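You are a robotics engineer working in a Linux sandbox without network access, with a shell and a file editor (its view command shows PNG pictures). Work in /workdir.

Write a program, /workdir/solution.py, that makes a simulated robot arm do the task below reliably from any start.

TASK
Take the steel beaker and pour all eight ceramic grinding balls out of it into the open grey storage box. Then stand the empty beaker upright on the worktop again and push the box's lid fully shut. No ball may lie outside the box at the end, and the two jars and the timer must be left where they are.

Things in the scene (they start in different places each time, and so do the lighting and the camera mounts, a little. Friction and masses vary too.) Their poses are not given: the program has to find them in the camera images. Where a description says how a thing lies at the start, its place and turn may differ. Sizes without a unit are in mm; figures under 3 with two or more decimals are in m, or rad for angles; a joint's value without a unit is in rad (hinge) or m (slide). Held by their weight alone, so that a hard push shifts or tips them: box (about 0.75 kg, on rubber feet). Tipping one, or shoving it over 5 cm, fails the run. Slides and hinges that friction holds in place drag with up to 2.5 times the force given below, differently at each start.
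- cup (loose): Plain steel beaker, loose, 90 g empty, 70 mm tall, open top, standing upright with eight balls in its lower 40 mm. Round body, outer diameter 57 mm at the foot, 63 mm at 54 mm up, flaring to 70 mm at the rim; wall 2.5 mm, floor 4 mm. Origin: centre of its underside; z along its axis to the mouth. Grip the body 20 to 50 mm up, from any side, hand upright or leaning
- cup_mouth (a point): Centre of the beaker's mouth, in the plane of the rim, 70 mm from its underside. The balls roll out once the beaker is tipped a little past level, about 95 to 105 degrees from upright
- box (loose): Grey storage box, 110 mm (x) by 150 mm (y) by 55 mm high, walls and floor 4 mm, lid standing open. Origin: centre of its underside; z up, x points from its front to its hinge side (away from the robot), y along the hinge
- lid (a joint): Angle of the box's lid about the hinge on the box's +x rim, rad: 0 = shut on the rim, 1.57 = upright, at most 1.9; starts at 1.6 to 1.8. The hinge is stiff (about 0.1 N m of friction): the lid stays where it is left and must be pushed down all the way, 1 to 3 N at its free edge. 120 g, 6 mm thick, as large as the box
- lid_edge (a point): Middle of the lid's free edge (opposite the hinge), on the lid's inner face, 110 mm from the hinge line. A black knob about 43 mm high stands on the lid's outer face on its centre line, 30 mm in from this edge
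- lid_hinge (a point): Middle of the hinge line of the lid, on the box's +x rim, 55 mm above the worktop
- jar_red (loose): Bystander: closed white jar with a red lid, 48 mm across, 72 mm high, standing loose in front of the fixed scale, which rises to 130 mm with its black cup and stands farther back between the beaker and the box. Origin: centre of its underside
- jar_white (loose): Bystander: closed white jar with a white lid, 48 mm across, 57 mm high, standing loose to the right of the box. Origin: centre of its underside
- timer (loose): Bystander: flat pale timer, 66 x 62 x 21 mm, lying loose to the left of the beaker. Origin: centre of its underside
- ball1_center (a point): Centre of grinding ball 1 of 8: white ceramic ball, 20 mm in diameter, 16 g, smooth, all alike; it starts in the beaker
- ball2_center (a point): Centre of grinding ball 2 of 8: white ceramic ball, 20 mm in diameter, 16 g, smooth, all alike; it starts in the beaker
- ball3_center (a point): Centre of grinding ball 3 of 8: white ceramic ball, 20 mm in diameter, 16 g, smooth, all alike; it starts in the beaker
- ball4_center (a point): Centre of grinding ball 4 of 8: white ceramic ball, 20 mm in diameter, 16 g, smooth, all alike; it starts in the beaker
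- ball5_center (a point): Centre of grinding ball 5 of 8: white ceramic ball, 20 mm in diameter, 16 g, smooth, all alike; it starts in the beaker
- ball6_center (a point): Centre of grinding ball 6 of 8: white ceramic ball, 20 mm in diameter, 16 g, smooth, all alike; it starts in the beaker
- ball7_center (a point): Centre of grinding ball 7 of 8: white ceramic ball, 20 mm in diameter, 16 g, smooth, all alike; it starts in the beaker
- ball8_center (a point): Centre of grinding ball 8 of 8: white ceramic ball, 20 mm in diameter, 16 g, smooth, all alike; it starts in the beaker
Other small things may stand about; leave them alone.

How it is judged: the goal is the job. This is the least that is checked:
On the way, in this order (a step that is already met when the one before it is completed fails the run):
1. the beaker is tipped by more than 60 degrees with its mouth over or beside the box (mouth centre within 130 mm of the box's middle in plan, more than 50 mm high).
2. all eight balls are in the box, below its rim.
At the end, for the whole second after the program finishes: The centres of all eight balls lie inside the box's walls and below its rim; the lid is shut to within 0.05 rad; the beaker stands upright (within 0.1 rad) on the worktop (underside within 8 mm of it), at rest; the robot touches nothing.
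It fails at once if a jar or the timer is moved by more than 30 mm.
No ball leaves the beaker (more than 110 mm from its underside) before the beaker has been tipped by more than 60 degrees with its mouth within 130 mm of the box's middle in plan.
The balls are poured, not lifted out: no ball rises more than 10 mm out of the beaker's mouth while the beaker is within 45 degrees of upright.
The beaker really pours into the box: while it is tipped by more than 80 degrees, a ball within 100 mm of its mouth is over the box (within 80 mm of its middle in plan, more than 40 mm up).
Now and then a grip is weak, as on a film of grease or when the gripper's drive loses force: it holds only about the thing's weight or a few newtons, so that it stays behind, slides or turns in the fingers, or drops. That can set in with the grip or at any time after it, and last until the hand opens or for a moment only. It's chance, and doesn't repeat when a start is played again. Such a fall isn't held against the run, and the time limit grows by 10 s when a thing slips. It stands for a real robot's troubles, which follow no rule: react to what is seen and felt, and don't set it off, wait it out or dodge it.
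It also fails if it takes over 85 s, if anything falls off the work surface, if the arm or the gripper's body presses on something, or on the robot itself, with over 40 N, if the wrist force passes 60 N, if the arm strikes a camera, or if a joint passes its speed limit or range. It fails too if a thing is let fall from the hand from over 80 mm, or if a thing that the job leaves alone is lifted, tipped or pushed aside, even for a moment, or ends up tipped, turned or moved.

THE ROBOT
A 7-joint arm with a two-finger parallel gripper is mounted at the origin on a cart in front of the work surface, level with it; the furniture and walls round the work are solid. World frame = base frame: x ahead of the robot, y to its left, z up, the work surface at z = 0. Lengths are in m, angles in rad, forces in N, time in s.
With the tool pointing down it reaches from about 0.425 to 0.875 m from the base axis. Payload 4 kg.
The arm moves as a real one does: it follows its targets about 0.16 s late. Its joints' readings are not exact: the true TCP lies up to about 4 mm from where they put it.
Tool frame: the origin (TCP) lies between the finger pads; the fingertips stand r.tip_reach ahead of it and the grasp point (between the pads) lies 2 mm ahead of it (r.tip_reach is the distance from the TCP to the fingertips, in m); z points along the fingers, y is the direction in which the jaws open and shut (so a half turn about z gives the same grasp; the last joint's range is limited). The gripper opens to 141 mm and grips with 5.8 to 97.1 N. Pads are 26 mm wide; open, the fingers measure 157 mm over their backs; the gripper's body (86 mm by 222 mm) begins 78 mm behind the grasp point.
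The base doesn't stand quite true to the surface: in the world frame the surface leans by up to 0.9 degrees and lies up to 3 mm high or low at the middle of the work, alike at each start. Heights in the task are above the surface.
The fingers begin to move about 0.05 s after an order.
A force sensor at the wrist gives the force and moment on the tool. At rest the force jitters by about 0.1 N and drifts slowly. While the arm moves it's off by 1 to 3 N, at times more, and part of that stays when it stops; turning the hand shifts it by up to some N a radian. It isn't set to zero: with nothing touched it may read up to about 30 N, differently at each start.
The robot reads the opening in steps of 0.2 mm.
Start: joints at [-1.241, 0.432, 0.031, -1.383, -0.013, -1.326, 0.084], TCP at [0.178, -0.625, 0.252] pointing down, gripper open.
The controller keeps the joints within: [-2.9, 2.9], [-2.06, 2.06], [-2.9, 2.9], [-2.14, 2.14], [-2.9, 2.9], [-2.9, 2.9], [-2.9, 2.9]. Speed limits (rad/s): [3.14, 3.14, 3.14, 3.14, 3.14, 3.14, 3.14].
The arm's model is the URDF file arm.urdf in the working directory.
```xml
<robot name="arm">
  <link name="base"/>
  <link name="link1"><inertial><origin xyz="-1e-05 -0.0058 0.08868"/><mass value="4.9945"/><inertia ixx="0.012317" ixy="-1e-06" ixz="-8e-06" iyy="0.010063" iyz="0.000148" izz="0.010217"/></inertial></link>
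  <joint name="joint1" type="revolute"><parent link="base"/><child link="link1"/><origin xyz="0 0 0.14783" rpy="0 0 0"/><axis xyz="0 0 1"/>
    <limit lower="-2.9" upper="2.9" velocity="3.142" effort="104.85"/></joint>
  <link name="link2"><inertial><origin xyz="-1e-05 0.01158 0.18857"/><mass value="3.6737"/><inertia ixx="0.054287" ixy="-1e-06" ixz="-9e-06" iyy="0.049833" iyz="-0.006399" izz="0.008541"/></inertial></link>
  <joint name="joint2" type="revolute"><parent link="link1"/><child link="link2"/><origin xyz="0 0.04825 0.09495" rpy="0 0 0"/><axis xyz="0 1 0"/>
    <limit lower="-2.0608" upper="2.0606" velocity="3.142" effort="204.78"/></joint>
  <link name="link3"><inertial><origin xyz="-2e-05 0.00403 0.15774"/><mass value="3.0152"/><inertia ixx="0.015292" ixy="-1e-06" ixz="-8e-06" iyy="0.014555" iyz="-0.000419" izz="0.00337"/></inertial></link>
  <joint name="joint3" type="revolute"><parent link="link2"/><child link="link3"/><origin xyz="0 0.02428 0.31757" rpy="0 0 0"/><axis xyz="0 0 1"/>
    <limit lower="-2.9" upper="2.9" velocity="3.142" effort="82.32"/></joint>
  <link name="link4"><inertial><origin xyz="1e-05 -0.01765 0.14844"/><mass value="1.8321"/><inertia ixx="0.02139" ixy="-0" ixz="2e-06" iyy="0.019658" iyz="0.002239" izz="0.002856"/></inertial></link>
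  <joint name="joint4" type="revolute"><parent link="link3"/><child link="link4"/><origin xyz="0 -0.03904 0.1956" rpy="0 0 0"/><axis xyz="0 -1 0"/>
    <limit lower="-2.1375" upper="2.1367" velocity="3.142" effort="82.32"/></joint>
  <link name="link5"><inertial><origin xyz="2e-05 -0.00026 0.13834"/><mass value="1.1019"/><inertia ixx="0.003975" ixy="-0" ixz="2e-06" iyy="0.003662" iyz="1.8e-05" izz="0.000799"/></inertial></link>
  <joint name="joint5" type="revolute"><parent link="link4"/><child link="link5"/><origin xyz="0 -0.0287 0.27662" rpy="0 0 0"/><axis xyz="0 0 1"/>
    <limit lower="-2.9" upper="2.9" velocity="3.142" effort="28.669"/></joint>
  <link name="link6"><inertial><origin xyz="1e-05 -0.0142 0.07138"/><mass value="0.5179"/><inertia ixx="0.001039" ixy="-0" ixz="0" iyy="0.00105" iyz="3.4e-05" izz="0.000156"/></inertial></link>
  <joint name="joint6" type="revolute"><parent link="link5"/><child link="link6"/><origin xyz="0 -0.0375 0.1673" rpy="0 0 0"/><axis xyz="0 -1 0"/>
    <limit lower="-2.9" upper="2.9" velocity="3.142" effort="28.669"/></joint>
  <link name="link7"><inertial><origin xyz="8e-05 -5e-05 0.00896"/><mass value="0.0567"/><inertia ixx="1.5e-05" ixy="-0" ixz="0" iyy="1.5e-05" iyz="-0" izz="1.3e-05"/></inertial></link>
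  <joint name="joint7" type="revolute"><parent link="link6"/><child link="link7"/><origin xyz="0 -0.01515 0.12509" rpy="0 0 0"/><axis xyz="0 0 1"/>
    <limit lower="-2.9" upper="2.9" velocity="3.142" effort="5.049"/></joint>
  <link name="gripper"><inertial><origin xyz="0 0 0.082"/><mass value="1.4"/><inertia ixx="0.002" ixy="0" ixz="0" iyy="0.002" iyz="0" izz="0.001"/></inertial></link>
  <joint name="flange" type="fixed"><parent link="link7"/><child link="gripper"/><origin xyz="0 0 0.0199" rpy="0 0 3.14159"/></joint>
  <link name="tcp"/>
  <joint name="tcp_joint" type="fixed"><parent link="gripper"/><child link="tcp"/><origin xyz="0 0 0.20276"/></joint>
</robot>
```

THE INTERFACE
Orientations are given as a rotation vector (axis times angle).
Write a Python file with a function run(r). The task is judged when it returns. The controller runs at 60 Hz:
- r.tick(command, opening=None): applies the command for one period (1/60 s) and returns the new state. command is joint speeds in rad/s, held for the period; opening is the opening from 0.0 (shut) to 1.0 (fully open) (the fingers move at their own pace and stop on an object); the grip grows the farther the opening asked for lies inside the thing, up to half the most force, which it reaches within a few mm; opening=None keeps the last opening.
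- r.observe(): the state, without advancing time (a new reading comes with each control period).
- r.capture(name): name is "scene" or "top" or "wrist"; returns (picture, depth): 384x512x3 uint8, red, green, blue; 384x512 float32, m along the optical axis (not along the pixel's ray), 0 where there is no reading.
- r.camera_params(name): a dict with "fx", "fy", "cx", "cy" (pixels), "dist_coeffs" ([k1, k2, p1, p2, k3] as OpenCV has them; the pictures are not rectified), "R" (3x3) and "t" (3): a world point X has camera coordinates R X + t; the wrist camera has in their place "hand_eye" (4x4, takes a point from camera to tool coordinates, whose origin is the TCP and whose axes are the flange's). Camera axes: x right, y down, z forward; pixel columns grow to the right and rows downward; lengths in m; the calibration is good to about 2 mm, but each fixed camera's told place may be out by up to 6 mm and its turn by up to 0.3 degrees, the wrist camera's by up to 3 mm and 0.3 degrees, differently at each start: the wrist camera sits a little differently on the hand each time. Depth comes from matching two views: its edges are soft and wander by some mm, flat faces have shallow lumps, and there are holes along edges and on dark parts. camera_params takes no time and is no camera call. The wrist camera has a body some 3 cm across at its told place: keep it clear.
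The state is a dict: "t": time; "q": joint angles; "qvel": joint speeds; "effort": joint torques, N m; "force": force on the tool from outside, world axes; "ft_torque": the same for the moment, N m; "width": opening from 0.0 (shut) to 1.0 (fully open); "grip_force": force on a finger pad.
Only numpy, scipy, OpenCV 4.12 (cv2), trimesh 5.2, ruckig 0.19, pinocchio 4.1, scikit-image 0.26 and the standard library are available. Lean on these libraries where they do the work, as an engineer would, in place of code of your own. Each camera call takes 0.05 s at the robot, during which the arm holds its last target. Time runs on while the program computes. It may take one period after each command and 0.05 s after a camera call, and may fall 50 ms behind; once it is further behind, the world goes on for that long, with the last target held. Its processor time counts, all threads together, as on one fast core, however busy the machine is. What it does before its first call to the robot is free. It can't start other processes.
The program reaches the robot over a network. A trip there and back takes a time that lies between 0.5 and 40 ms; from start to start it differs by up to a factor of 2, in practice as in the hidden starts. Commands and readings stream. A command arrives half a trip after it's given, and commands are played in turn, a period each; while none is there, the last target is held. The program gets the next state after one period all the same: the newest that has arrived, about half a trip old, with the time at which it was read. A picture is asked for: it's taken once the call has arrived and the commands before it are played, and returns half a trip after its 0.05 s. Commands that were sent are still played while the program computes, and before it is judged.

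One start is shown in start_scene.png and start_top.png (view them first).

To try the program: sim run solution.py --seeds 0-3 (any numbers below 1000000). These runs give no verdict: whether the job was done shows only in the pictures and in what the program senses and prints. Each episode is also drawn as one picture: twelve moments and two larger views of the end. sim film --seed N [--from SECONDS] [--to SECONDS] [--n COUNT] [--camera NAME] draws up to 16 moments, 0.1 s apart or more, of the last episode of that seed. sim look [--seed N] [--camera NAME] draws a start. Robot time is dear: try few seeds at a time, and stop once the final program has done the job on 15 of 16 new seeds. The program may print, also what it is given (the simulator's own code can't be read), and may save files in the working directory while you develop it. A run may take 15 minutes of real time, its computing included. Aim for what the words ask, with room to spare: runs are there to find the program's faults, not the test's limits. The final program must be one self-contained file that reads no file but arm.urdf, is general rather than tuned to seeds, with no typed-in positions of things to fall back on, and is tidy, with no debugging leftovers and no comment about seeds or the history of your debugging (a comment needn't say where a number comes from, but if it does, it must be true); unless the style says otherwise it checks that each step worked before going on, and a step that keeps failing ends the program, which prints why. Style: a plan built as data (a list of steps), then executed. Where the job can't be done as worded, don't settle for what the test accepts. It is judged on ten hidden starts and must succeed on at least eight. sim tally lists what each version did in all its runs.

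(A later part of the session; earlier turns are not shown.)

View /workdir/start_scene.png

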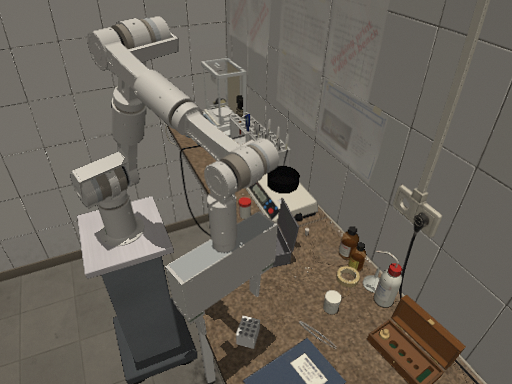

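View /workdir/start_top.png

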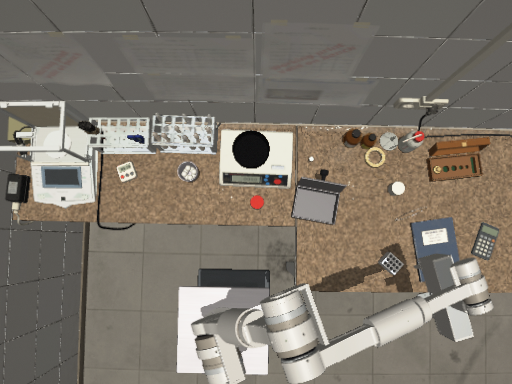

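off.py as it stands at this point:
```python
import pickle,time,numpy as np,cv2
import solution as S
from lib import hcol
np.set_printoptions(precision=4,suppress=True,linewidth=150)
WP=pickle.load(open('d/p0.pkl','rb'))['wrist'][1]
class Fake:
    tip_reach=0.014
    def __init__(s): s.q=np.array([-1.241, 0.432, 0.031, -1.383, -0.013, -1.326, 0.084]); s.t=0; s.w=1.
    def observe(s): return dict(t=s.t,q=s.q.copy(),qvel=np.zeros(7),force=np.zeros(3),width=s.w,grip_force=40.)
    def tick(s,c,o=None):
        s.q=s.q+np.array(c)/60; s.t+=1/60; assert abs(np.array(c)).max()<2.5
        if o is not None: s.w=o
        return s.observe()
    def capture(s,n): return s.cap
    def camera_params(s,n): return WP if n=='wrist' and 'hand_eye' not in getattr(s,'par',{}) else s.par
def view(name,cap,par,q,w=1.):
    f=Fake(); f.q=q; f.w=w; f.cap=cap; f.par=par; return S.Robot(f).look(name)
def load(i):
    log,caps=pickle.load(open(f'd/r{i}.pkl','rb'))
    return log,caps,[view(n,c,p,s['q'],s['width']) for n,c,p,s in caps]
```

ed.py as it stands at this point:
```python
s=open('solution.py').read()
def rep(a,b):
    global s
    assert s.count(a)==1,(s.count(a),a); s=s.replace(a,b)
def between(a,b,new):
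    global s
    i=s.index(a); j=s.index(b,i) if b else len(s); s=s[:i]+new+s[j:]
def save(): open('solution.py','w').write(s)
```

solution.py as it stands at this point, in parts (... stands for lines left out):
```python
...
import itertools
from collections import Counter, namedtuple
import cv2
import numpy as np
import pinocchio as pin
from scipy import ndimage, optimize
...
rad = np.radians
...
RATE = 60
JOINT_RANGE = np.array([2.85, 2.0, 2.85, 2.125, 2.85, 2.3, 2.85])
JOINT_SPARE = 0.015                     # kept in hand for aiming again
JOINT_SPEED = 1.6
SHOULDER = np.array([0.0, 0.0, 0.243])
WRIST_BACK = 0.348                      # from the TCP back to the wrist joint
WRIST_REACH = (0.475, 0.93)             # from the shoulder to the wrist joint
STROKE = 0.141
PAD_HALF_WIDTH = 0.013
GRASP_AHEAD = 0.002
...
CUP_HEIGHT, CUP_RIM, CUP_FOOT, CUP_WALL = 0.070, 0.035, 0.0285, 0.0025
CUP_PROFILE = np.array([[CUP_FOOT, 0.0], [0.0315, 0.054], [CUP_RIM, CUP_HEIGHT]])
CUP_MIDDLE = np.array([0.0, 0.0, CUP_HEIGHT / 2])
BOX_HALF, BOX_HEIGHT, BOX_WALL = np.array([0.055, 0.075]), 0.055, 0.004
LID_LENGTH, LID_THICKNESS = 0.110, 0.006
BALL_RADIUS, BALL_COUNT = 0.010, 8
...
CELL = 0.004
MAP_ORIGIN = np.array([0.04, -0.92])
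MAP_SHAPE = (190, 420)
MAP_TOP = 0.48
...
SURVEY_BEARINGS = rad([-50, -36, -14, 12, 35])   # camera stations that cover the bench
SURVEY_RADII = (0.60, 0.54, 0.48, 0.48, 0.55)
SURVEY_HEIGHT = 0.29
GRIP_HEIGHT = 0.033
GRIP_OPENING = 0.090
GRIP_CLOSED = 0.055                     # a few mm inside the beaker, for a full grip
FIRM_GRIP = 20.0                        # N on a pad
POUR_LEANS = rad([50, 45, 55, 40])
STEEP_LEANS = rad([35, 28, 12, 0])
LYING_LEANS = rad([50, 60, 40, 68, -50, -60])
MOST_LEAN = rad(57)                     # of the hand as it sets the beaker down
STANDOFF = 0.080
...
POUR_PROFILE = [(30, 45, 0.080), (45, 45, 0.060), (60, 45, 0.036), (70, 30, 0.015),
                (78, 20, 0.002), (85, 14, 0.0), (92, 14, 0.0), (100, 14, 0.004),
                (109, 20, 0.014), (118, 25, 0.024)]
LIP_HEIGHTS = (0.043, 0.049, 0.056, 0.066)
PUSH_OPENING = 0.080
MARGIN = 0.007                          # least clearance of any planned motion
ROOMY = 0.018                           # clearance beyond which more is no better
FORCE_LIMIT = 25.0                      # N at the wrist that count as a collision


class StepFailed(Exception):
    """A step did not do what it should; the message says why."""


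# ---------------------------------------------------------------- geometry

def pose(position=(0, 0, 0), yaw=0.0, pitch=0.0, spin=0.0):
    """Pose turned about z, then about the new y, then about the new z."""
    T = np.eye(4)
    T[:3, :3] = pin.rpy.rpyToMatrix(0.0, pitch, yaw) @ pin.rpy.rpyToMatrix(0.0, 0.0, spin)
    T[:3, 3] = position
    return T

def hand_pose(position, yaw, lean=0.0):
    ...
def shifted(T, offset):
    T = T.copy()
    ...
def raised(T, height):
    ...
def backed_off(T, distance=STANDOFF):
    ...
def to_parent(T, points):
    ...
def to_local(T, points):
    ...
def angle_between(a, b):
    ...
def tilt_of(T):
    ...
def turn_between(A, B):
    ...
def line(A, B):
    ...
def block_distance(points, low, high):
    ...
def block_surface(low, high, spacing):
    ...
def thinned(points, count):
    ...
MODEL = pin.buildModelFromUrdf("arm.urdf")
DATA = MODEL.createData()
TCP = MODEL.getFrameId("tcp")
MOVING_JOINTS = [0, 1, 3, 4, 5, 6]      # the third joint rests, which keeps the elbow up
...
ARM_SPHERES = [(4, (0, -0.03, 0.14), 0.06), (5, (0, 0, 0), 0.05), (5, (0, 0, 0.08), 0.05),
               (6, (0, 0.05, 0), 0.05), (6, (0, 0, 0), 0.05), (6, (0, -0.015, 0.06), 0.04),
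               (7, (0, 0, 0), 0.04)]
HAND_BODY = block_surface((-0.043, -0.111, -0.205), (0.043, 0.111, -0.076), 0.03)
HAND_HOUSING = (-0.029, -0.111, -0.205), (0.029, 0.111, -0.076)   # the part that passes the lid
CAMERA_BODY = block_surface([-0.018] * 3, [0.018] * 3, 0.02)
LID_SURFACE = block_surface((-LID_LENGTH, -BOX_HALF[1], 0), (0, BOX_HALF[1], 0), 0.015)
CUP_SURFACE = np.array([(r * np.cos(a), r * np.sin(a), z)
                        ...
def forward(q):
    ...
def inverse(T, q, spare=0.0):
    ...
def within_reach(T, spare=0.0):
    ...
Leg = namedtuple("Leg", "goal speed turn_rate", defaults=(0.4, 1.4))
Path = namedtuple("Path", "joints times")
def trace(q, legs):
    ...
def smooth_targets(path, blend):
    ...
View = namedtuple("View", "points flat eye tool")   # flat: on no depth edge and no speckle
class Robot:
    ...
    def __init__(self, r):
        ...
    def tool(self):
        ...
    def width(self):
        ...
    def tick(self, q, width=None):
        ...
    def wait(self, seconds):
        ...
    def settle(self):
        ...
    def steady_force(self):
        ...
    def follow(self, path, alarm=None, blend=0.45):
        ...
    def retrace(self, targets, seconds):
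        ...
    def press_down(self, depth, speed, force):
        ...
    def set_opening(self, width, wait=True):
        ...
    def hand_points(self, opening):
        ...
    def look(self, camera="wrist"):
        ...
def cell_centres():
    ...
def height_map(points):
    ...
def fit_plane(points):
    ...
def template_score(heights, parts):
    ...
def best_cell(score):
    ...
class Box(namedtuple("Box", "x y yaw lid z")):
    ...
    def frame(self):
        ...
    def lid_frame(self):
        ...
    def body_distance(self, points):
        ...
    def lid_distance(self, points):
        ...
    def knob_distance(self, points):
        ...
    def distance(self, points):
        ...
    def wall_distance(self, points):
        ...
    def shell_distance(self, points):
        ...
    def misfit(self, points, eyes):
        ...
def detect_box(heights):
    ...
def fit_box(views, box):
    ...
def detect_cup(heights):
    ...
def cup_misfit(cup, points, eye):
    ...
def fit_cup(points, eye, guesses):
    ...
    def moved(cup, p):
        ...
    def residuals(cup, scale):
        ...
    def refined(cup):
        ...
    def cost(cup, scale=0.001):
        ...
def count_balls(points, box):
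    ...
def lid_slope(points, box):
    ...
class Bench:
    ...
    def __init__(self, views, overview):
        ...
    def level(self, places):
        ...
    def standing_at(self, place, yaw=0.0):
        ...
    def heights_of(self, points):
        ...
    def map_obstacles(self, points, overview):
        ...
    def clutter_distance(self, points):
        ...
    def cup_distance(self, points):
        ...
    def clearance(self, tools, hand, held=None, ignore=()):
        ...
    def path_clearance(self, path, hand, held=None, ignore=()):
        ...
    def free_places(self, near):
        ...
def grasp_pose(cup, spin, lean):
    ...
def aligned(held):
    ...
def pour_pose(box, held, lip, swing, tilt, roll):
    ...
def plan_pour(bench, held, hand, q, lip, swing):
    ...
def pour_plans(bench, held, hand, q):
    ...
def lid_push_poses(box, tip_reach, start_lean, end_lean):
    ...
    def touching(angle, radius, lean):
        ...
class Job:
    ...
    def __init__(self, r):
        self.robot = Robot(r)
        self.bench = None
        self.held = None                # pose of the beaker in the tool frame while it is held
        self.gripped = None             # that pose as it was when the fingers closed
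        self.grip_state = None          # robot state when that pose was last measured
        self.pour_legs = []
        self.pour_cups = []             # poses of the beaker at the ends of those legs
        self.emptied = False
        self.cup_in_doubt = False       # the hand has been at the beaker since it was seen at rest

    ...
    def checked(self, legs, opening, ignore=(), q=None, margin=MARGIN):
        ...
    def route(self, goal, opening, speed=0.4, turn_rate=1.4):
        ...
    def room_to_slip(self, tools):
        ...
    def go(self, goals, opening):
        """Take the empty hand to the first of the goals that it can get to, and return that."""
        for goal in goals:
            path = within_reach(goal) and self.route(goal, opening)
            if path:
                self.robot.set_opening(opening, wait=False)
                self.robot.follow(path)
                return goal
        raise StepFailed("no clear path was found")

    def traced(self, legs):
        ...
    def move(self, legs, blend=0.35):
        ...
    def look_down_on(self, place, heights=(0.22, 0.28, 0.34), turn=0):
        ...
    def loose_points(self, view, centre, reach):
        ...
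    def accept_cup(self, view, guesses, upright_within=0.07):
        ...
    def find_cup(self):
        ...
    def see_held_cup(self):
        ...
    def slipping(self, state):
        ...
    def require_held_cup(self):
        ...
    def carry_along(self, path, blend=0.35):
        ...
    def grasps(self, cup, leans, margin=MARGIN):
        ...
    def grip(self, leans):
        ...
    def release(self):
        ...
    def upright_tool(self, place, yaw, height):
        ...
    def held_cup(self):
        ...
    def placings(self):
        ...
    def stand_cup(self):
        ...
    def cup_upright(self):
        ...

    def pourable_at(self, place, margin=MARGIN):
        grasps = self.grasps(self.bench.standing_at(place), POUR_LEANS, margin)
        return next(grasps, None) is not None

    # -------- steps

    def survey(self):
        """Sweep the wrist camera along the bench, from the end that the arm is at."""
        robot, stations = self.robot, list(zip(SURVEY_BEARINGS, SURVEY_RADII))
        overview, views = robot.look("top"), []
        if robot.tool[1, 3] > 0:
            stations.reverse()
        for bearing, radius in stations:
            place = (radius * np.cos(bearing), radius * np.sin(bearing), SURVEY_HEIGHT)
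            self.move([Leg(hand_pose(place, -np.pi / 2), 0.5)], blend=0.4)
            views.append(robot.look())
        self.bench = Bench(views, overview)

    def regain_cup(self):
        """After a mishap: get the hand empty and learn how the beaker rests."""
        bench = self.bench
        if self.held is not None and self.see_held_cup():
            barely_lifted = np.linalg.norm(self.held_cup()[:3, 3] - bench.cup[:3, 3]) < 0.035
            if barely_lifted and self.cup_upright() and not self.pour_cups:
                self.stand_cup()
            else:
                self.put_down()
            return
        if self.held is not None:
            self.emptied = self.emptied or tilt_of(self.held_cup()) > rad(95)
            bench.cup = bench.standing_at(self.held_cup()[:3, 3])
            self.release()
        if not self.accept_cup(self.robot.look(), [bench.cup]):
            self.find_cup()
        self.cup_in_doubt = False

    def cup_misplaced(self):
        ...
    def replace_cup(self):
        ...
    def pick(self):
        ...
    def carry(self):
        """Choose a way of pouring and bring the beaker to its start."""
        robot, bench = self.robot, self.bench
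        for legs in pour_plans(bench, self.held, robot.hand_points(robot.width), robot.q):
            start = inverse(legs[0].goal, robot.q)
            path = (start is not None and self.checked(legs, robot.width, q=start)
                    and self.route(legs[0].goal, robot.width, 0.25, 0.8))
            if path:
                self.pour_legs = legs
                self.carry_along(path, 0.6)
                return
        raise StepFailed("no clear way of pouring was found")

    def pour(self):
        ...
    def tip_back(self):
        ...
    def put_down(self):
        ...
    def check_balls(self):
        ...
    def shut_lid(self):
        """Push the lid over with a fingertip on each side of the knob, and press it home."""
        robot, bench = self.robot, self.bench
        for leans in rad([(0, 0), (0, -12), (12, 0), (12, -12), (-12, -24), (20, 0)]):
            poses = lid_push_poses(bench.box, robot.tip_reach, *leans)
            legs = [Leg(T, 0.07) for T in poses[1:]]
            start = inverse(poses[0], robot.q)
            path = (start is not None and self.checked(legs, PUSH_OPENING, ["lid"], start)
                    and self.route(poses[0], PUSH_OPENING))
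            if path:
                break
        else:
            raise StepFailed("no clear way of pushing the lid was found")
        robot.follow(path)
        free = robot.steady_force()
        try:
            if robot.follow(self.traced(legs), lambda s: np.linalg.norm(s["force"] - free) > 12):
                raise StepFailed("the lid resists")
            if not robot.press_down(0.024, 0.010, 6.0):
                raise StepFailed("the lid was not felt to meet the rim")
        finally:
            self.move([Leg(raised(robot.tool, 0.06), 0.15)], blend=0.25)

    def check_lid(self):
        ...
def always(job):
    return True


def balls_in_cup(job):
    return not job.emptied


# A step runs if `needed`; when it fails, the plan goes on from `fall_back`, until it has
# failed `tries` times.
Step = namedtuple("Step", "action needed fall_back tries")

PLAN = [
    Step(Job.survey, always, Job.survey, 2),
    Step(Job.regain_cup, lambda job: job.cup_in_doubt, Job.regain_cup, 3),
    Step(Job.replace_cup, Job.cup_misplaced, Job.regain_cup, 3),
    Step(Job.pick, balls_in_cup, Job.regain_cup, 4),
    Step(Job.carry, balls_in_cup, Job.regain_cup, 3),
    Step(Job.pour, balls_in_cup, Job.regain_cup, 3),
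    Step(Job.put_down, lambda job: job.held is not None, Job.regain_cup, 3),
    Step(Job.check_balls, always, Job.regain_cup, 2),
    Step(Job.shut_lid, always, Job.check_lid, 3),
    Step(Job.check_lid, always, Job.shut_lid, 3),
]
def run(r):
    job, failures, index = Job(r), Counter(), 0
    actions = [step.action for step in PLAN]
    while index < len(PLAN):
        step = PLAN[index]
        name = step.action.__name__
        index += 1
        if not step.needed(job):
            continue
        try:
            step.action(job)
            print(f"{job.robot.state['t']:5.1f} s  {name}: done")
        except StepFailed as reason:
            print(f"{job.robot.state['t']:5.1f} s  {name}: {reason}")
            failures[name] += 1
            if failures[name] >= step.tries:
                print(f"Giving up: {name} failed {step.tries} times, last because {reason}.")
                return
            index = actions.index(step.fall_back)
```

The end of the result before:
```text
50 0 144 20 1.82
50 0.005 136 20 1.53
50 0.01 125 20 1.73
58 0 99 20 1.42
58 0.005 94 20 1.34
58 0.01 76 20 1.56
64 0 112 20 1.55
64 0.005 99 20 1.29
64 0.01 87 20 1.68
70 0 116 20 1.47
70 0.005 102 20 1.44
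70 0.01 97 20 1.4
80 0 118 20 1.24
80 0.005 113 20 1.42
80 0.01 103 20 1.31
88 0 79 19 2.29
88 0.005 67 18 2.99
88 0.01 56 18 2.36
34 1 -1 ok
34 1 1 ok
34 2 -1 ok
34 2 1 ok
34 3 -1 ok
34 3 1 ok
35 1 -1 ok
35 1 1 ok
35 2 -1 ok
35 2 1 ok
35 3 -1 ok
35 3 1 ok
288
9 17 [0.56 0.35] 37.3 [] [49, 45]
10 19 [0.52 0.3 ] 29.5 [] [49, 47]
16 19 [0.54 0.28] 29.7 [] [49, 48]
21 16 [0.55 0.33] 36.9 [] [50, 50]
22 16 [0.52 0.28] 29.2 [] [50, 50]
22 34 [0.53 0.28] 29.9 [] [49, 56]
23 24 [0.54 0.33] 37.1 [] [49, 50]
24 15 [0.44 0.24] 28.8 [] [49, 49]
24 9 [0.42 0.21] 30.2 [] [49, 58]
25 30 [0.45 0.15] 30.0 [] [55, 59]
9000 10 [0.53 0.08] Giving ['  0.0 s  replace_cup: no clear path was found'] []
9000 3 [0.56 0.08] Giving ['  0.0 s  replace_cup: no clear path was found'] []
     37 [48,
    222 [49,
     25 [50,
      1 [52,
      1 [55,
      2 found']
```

```bash
cd /workdir && export OPENBLAS_NUM_THREADS=1; cat > t14.py <<'E'
from off import *
import copy
for i in (10,3):
  log,caps,V=load(i); B=S.Bench(V[1:6],V[0]); f=Fake(); f.q=caps[5][3]['q'].copy(); j=S.Job(f); j.bench=B; hand=j.robot.hand_points(.09)
  for y in (.07,.08,.09,.10,.11):
    row=[]
    for x in (.48,.50,.52,.54,.56):
        B.cup=B.standing_at(np.array([x,y])); p=j.pourable_at(B.cup[:3,3]); g=list(j.grasps(B.cup,S.STEEP_LEANS))
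        ok=any(j.route(S.backed_off(T),.09) for T in g[:8])
        O=[(s,l,S.grasp_pose(B.cup,np.radians(s),np.radians(l))) for s in range(-180,180,5) for l in (50,35,20,0,-15,-30)]
        O=[o for o in O if S.within_reach(o[2])]
        c=np.min([B.clearance([m(o[2]) for o in O],hand,ignore=['cup']) for m in (lambda T:T,S.backed_off)],0); k=c.argmax()
        row.append(f"{int(p)}{int(ok)} room{B.clutter_distance(np.array([[x,y,.05]]))[0]*1000-35:3.0f} {c[k]*1000:3.0f}@{O[k][0]:4d},{O[k][1]:3d}")
    print(y,' | '.join(row))
E
python t14.py
```

```text
0.07 11 room 20  35@ -30,  0 | 11 room 15  29@ -65, 50 | 10 room 12  19@ -60, 50 | 00 room 12   4@-130,  0 | 00 room 13   3@-130,  0
0.08 11 room 28  35@ -30,  0 | 11 room 25  29@ -60, 35 | 11 room 22  20@ -60, 50 | 00 room 22   7@ -55, 50 | 00 room 23   4@ 175,  0
0.09 11 room 38  35@ -25,  0 | 11 room 34  29@ -60, 35 | 11 room 32  27@ -55, 50 | 01 room 32  14@ 155,-15 | 01 room 25  13@ 175,-15
0.1 11 room 48  35@ -15,  0 | 11 room 44  32@ 140,-15 | 11 room 42  27@ -55, 50 | 01 room 42  22@-175,-15 | 01 room 25  22@ 175,-15
0.11 11 room 58  35@-180,  0 | 11 room 54  34@ -25,  0 | 11 room 52  32@ 175,  0 | 01 room 45  32@-180,-15 | 01 room 25  29@ 175,-15
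0.07 11 room 24  35@ -30,  0 | 11 room 19  29@ -65, 50 | 11 room 16  22@ -60, 50 | 00 room 15   5@ -55, 35 | 00 room 16   2@-130,  0
0.08 11 room 32  35@ -25,  0 | 11 room 28  32@ 135,-15 | 11 room 25  24@ -60, 50 | 00 room 25  11@ -55, 50 | 00 room 25   7@ -20, 20
0.09 11 room 42  35@ -20,  0 | 11 room 38  30@ 135,-15 | 11 room 35  29@ -55, 50 | 01 room 35  15@ 175,-15 | 01 room 25  15@ 175,-15
0.1 11 room 52  35@ -15,  0 | 11 room 48  32@ -25,  0 | 11 room 45  29@ -55, 50 | 01 room 45  26@-180,-15 | 01 room 25  24@ 175,-15
0.11 11 room 62  35@-180,  0 | 11 room 58  35@-180,  0 | 11 room 55  35@-180,  0 | 11 room 45  32@-180,-15 | 01 room 25  32@-180,-15
```

```bash
cd /workdir && export OPENBLAS_NUM_THREADS=1; cat > e.py <<'E'
from ed import *
between('''    def survey(self):''','''    def regain_cup(self):''','''    def survey(self):
        """Sweep the wrist camera along the bench, from the end that the arm is at.

        The top camera looks while the arm is at the right end, where it hides least.
        """
        robot, views = self.robot, []
        stations = [hand_pose((radius * np.cos(bearing), radius * np.sin(bearing), SURVEY_HEIGHT),
                              -np.pi / 2) for bearing, radius in zip(SURVEY_BEARINGS, SURVEY_RADII)]
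        backwards = robot.tool[1, 3] > 0
        if backwards:
            stations.reverse()
        else:
            overview = robot.look("top")
        if self.bench is not None:
            self.go(stations[:1], STROKE)
        for station in stations:
            self.move([Leg(station, 0.5)], blend=0.4)
            views.append(robot.look())
        if backwards:
            overview = robot.look("top")
        self.bench, self.map_in_doubt = Bench(views, overview), False

''')
rep('''        self.cup_in_doubt = False       # the hand''','''        self.map_in_doubt = True        # there is no map yet, or it left no way of pouring
        self.cup_in_doubt = False       # the hand''')
rep('''        raise StepFailed("no clear way of pouring was found")''','''        self.map_in_doubt = True
        raise StepFailed("no clear way of pouring was found")''')
rep('''    Step(Job.survey, always, Job.survey, 2),
    Step(Job.regain_cup, lambda job: job.cup_in_doubt, Job.regain_cup, 3),
''','''    Step(Job.regain_cup, lambda job: job.cup_in_doubt, Job.regain_cup, 3),
    Step(Job.survey, lambda job: job.map_in_doubt, Job.survey, 2),
''')
save()
E
python e.py; awk 'length>100' solution.py
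cat solution.py harness.py > fg.py; cat >> fg.py <<'E'
_mo=Bench.map_obstacles; _n=[0]
def _mo2(self,points,ov):
    _n[0]+=1
    if _n[0]==1: points=np.vstack([points,to_parent(self.box.frame,np.array([[-.03,.11,.3]]*3))])
    _mo(self,points,ov)
Bench.map_obstacles=_mo2
# the beaker is made to sit at a large lean, to try the tipped set-down
MOST_LEAN=rad(36)
E
sim run fg.py --seeds 307
```

```text
seed 307: ran (40.63 s, 1.75 s of it while the program computed)
  peaks (forces smoothed over 0.04 s; joint_speed as a share of its limit): {'wrist_N': 5.15, 'joint_speed': 0.53}
  printed:
           fit_box [0.4117, -0.3714, 0.0996, 1.6619, 0.0036]
      7.9 s  survey: done
           held True 12.3 [ 3.7  4.4 -1.2] 50.7 61.6 48.2 False
           held True 13.3 [ 4.6  4.5 -1.6] 51.0 61.6 48.3 False
     13.3 s  pick: done
           held True 18.0 [ 4.1  4.4 -1.2] 50.6 61.6 48.3 False
     18.0 s  carry: done
           held True 19.8 [ 4.7  4.6 -1.8] 51.0 61.6 48.3 False
           held True 24.5 [ 5.9  4.6 -1.1] 44.3 61.3 48.4 True
     24.5 s  pour: done
           held True 27.4 [ 5.8  4.4 -1.2] 44.4 61.3 48.4 True
           held True 29.8 [ 5.8  4.5 -1.3] 44.4 61.3 48.4 True
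     34.1 s  put_down: done
           fit_box [0.4152, -0.3746, 0.0936, 1.655, 0.0036]
           count_balls 8
     37.0 s  check_balls: done
     37.0 s  shut_lid: no clear way of pushing the lid was found
           fit_box [0.4155, -0.3747, 0.0971, 1.6515, 0.0036]
     38.0 s  check_lid: the lid is still open
     38.0 s  shut_lid: no clear way of pushing the lid was found
           fit_box [0.4151, -0.3748, 0.0964, 1.6547, 0.0036]
     39.2 s  check_lid: the lid is still open
     39.2 s  shut_lid: no clear way of pushing the lid was found
    Giving up: shut_lid failed 3 times, last because no clear way of pushing the lid was found.
    log 36
seed 307 drawn, picture: /workdir/pics/film_76_307.png
1 run
```

```bash
cd /workdir && export OPENBLAS_NUM_THREADS=1; cat > e.py <<'E'
from ed import *
rep('''    """A step did not do what it should; the message says why."""
''','''    """A step did not do what it should; the message says why."""


class Blocked(StepFailed):
    """The map leaves no way to do a step; it may hold a false obstacle."""
''')
rep('''        self.map_in_doubt = True
        raise StepFailed("no clear way of pouring was found")''','''        raise Blocked("no clear way of pouring was found")''')
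rep('raise StepFailed("no clear path was found")','raise Blocked("no clear path was found")')
rep('raise StepFailed("no clear way of pushing the lid was found")','raise Blocked("no clear way of pushing the lid was found")')
rep("# there is no map yet, or it left no way of pouring","# there is no map yet, or it has blocked a step")
rep('''# A step runs if `needed`; when it fails, the plan goes on from `fall_back`, until it has
# failed `tries` times.''','''# A step runs if `needed`; when it fails, the plan goes on from `fall_back`, until it has
# failed `tries` times. A blocked step sends the plan back to its start, for a fresh map.''')
rep('''            index = actions.index(step.fall_back)
''','''            index = actions.index(step.fall_back)
            if isinstance(reason, Blocked):
                job.map_in_doubt, index = True, 0
''')
save()
E
python e.py; awk 'length>100' solution.py; tail -50 solution.py
for k in g h; do cat solution.py harness.py > f$k.py; cat >> f$k.py <<'E'
_mo=Bench.map_obstacles; _n=[0]
def _mo2(self,points,ov):
    _n[0]+=1; _mo(self,np.vstack([points,to_parent(self.box.frame,np.array([GH]*3))]) if _n[0]==1 else points,ov)
Bench.map_obstacles=_mo2
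E
done
echo "GH=[-.03,.11,.3]; MOST_LEAN=rad(28)" >> fg.py; echo "GH=[-.09,.08,.3]" >> fh.py
sim run fg.py --seeds 307; sim run fh.py --seeds 300
```

```text

# ---------------------------------------------------------------- the plan

def always(job):
    return True


def balls_in_cup(job):
    return not job.emptied


# A step runs if `needed`; when it fails, the plan goes on from `fall_back`, until it has
# failed `tries` times. A blocked step sends the plan back to its start, for a fresh map.
Step = namedtuple("Step", "action needed fall_back tries")

PLAN = [
    Step(Job.regain_cup, lambda job: job.cup_in_doubt, Job.regain_cup, 3),
    Step(Job.survey, lambda job: job.map_in_doubt, Job.survey, 2),
    Step(Job.replace_cup, Job.cup_misplaced, Job.regain_cup, 3),
    Step(Job.pick, balls_in_cup, Job.regain_cup, 4),
    Step(Job.carry, balls_in_cup, Job.regain_cup, 3),
    Step(Job.pour, balls_in_cup, Job.regain_cup, 3),
    Step(Job.put_down, lambda job: job.held is not None, Job.regain_cup, 3),
    Step(Job.check_balls, always, Job.regain_cup, 2),
    Step(Job.shut_lid, always, Job.check_lid, 3),
    Step(Job.check_lid, always, Job.shut_lid, 3),
]


def run(r):
    job, failures, index = Job(r), Counter(), 0
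    actions = [step.action for step in PLAN]
    while index < len(PLAN):
        step = PLAN[index]
        name = step.action.__name__
        index += 1
        if not step.needed(job):
            continue
        try:
            step.action(job)
            print(f"{job.robot.state['t']:5.1f} s  {name}: done")
        except StepFailed as reason:
            print(f"{job.robot.state['t']:5.1f} s  {name}: {reason}")
            failures[name] += 1
            if failures[name] >= step.tries:
                print(f"Giving up: {name} failed {step.tries} times, last because {reason}.")
                return
            index = actions.index(step.fall_back)
            if isinstance(reason, Blocked):
                job.map_in_doubt, index = True, 0
seed 307: ran (60.12 s, 2.35 s of it while the program computed)
  peaks (forces smoothed over 0.04 s; joint_speed as a share of its limit): {'wrist_N': 15.51, 'joint_speed': 0.52}
  printed:
           fit_box [0.4117, -0.3714, 0.0996, 1.6619, 0.0036]
      7.9 s  survey: done
           held True 12.3 [ 4.1  4.5 -1. ] 50.9 61.6 48.2 False
           held True 13.3 [ 4.   4.5 -1.1] 50.6 61.6 48.3 False
     13.3 s  pick: done
           held True 18.2 [ 4.6  4.6 -1.5] 50.7 61.6 48.3 False
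     18.2 s  carry: done
           held True 20.0 [ 4.4  4.7 -1.4] 50.9 61.6 48.3 False
           held True 24.8 [ 5.5  4.8 -0.6] 43.9 61.3 48.4 True
     24.8 s  pour: done
           held True 27.6 [ 5.5  4.5 -0.7] 44.2 61.3 48.4 True
           held True 29.8 [ 5.9  4.4 -1.2] 44.5 61.3 48.4 True
     34.3 s  put_down: done
           fit_box [0.4153, -0.3747, 0.0947, 1.6548, 0.0036]
           count_balls 8
     36.9 s  check_balls: done
     36.9 s  shut_lid: no clear way of pushing the lid was found
           fit_box [0.4116, -0.3715, 0.0964, 1.6593, 0.0036]
     45.2 s  survey: done
           fit_box [0.4153, -0.3745, 0.0916, 1.6535, 0.0036]
           count_balls 8
     49.2 s  check_balls: done
     57.1 s  shut_lid: done
     58.7 s  check_lid: done
    log 37
seed 307 drawn, picture: /workdir/pics/film_77_307.png
1 run
seed 300: ran (48.48 s, 2.19 s of it while the program computed)
  peaks (forces smoothed over 0.04 s; joint_speed as a share of its limit): {'wrist_N': 13.9, 'joint_speed': 0.54}
  printed:
           fit_box [0.4568, -0.3953, -0.2625, 1.7637, -0.001]
      7.7 s  survey: done
           held True 12.7 [ 3.8  2.8 -2.3] 50.3 59.8 48.3 False
           held True 13.7 [ 3.6  3.  -2.3] 50.6 59.8 48.5 False
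     13.7 s  pick: done
           held True 17.5 [ 3.4  3.1 -2.1] 50.6 59.8 48.5 False
     17.5 s  carry: done
           held True 19.7 [ 4.   3.3 -2.4] 50.4 59.8 48.5 False
           held True 24.1 [ 5.   3.2 -2.7] 50.6 59.8 48.4 True
     24.1 s  pour: done
           held True 27.3 [ 4.4  2.9 -2.4] 50.7 59.8 48.5 True
           held True 30.9 [ 4.7  3.  -2.6] 50.5 59.8 48.5 True
     34.7 s  put_down: done
           fit_box [0.4586, -0.3981, -0.2694, 1.7541, -0.001]
           count_balls 8
     38.2 s  check_balls: done
     45.7 s  shut_lid: done
     47.1 s  check_lid: done
    log 38
seed 300 drawn, picture: /workdir/pics/film_78_300.png
1 run
```

```bash
cd /workdir && export OPENBLAS_NUM_THREADS=1; cat > t15.py <<'E'
from off import *
log,caps,V=load(37); B=S.Bench(V[1:6],V[0]); box=B.box
h=S.shifted(np.linalg.inv(S.grasp_pose(np.eye(4),0,np.radians(50.8))),[0,0,0]); h=S.shifted(h,np.array([4.4,4.7,-1.4])/1000-S.to_parent(h,np.array([0,0,.036])))
hp=S.Robot(Fake()).hand_points(.061)
for c,o,s in log[::7]:
    if 20<s['t']<25.5:
        T=S.forward(s['q']); C=T@h; P=S.to_parent(C,S.CUP_SURFACE); L=S.to_local(box.frame,P)
        print(round(s['t'],2),round(np.degrees(S.tilt_of(C))),s['force'].round(1),round(s['width']*141,1),'wall',round(1000*(box.wall_distance(P).min()-.002)),'low',(L[L[:,2].argmin()]*1000).round(),'lid',round(1000*box.lid_distance(P).min()))
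E
python t15.py; sim film --seed 307 --from 21 --to 25 --n 12 --camera wrist
```

```text
20.1 60 [-4.1 -1.1 -4.3] 61.6 wall 20 low [-5. 40. 49.] lid 28
20.22 60 [-4.7 -1.5 -4.1] 61.6 wall 20 low [-6. 40. 49.] lid 28
20.33 61 [-4.5 -1.3 -3.7] 61.6 wall 19 low [-4. 41. 49.] lid 27
20.45 62 [-1.5  1.3 -3.9] 61.6 wall 15 low [ 1. 46. 48.] lid 23
20.57 64 [-4.4 -1.2 -3.2] 61.6 wall 15 low [-0. 45. 46.] lid 25
20.68 66 [-3.8 -0.9 -3. ] 61.6 wall 15 low [ 1. 45. 44.] lid 25
20.8 68 [-3.5 -0.6 -3.4] 61.6 wall 15 low [ 2. 46. 42.] lid 25
20.92 70 [-4.1 -1.1 -4. ] 61.6 wall 15 low [ 2. 45. 40.] lid 26
21.03 72 [-4.1 -0.5 -3.6] 61.6 wall 16 low [ 1. 44. 39.] lid 28
21.15 74 [-4.  -1.3 -3.3] 61.6 wall 15 low [ 3. 44. 38.] lid 27
21.27 76 [-3.7 -1.1 -4.2] 61.6 wall 14 low [ 5. 45. 38.] lid 26
21.38 78 [-3.1 -1.4 -4.3] 61.6 wall 12 low [ 5. 45. 37.] lid 26
21.5 79 [-3.9 -1.3 -3.5] 61.6 wall 11 low [ 5. 45. 38.] lid 27
21.62 81 [-3.3 -0.3 -3.5] 61.6 wall 12 low [-4. 48. 39.] lid 26
21.73 82 [-4.1 -1.  -3.5] 61.6 wall 13 low [-3. 49. 41.] lid 26
21.85 83 [-3.5 -0.7 -3.7] 61.6 wall 13 low [-3. 49. 42.] lid 26
21.97 85 [-3.8 -0.7 -3.8] 61.6 wall 13 low [-2. 49. 43.] lid 26
22.08 86 [-3.5  0.2 -3.6] 61.6 wall 13 low [-15. -21.  43.] lid 27
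22.2 88 [-4.  -0.1 -3.1] 61.6 wall 13 low [-15. -21.  43.] lid 27
22.32 89 [-4.  -0.7 -3.4] 61.6 wall 13 low [-15. -21.  43.] lid 27
22.43 91 [-3.8 -1.1 -2.3] 61.6 wall 13 low [-15. -20.  43.] lid 27
22.55 93 [-4.4 -0.8 -2.8] 61.6 wall 14 low [-14. -20.  43.] lid 27
22.67 94 [-3.3 -0.8 -2.5] 61.3 wall 14 low [-14. -20.  44.] lid 28
22.78 96 [-4.1 -0.3 -2.5] 61.3 wall 14 low [-14. -20.  44.] lid 28
22.9 97 [-3.7 -0.7 -1.7] 61.3 wall 14 low [-13. -20.  45.] lid 29
23.02 98 [-3.8 -0.3 -2. ] 61.3 wall 15 low [-13. -20.  46.] lid 29
23.13 100 [-4.  0. -2.] 61.3 wall 14 low [-13. -21.  46.] lid 30
23.25 102 [-4.5 -0.3 -1.8] 61.3 wall 14 low [-14. -22.  48.] lid 31
23.37 103 [-4.1 -1.1 -1. ] 61.3 wall 14 low [-15. -22.  50.] lid 32
23.48 105 [-4.8 -0.7 -1.5] 61.3 wall 15 low [-16. -22.  52.] lid 32
23.6 107 [-4.1 -1.5 -1.9] 61.3 wall 16 low [-17. -22.  54.] lid 33
23.72 109 [-3.8 -0.8 -2.3] 61.3 wall 18 low [-17. -21.  57.] lid 33
23.83 111 [-3.7 -0.6 -2.2] 61.3 wall 21 low [-16. -20.  59.] lid 32
23.95 114 [-4. -1. -1.] 61.3 wall 24 low [-14. -18.  62.] lid 31
24.07 116 [-3.3 -1.3 -1.7] 61.3 wall 26 low [-13. -17.  65.] lid 32
24.18 118 [-3.5 -1.1 -1.6] 61.3 wall 27 low [-15. -18.  66.] lid 33
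24.3 118 [-3.6 -0.8 -1.4] 61.3 wall 26 low [-17. -20.  67.] lid 36
24.42 118 [-4.8 -1.7 -1.2] 61.3 wall 24 low [ -7. -25.  67.] lid 38
24.53 118 [-3.6 -1.1 -1.2] 61.3 wall 26 low [-18. -21.  67.] lid 37
24.65 118 [-3.6 -0.9 -1.6] 61.3 wall 27 low [-17. -20.  67.] lid 36
24.88 118 [-3.6 -0.8 -0.9] 61.3 wall 27 low [-17. -20.  67.] lid 36
25.0 118 [-3.8 -0.4 -1.4] 61.3 wall 27 low [-16. -20.  67.] lid 35
25.12 119 [-4.  -0.5 -1.4] 61.3 wall 27 low [-16. -19.  68.] lid 35
25.23 119 [-3.4 -0.9 -2.2] 61.3 wall 30 low [-17. -19.  72.] lid 36
25.35 117 [-3.5 -0.6  1.3] 61.3 wall 37 low [-15. -20.  80.] lid 36
25.47 114 [-2.3 -1.9 -0.7] 61.3 wall 37 low [-14. -19.  80.] lid 36
picture: /workdir/pics/part_3_307.png
```

View /workdir/pics/part_3_307.png

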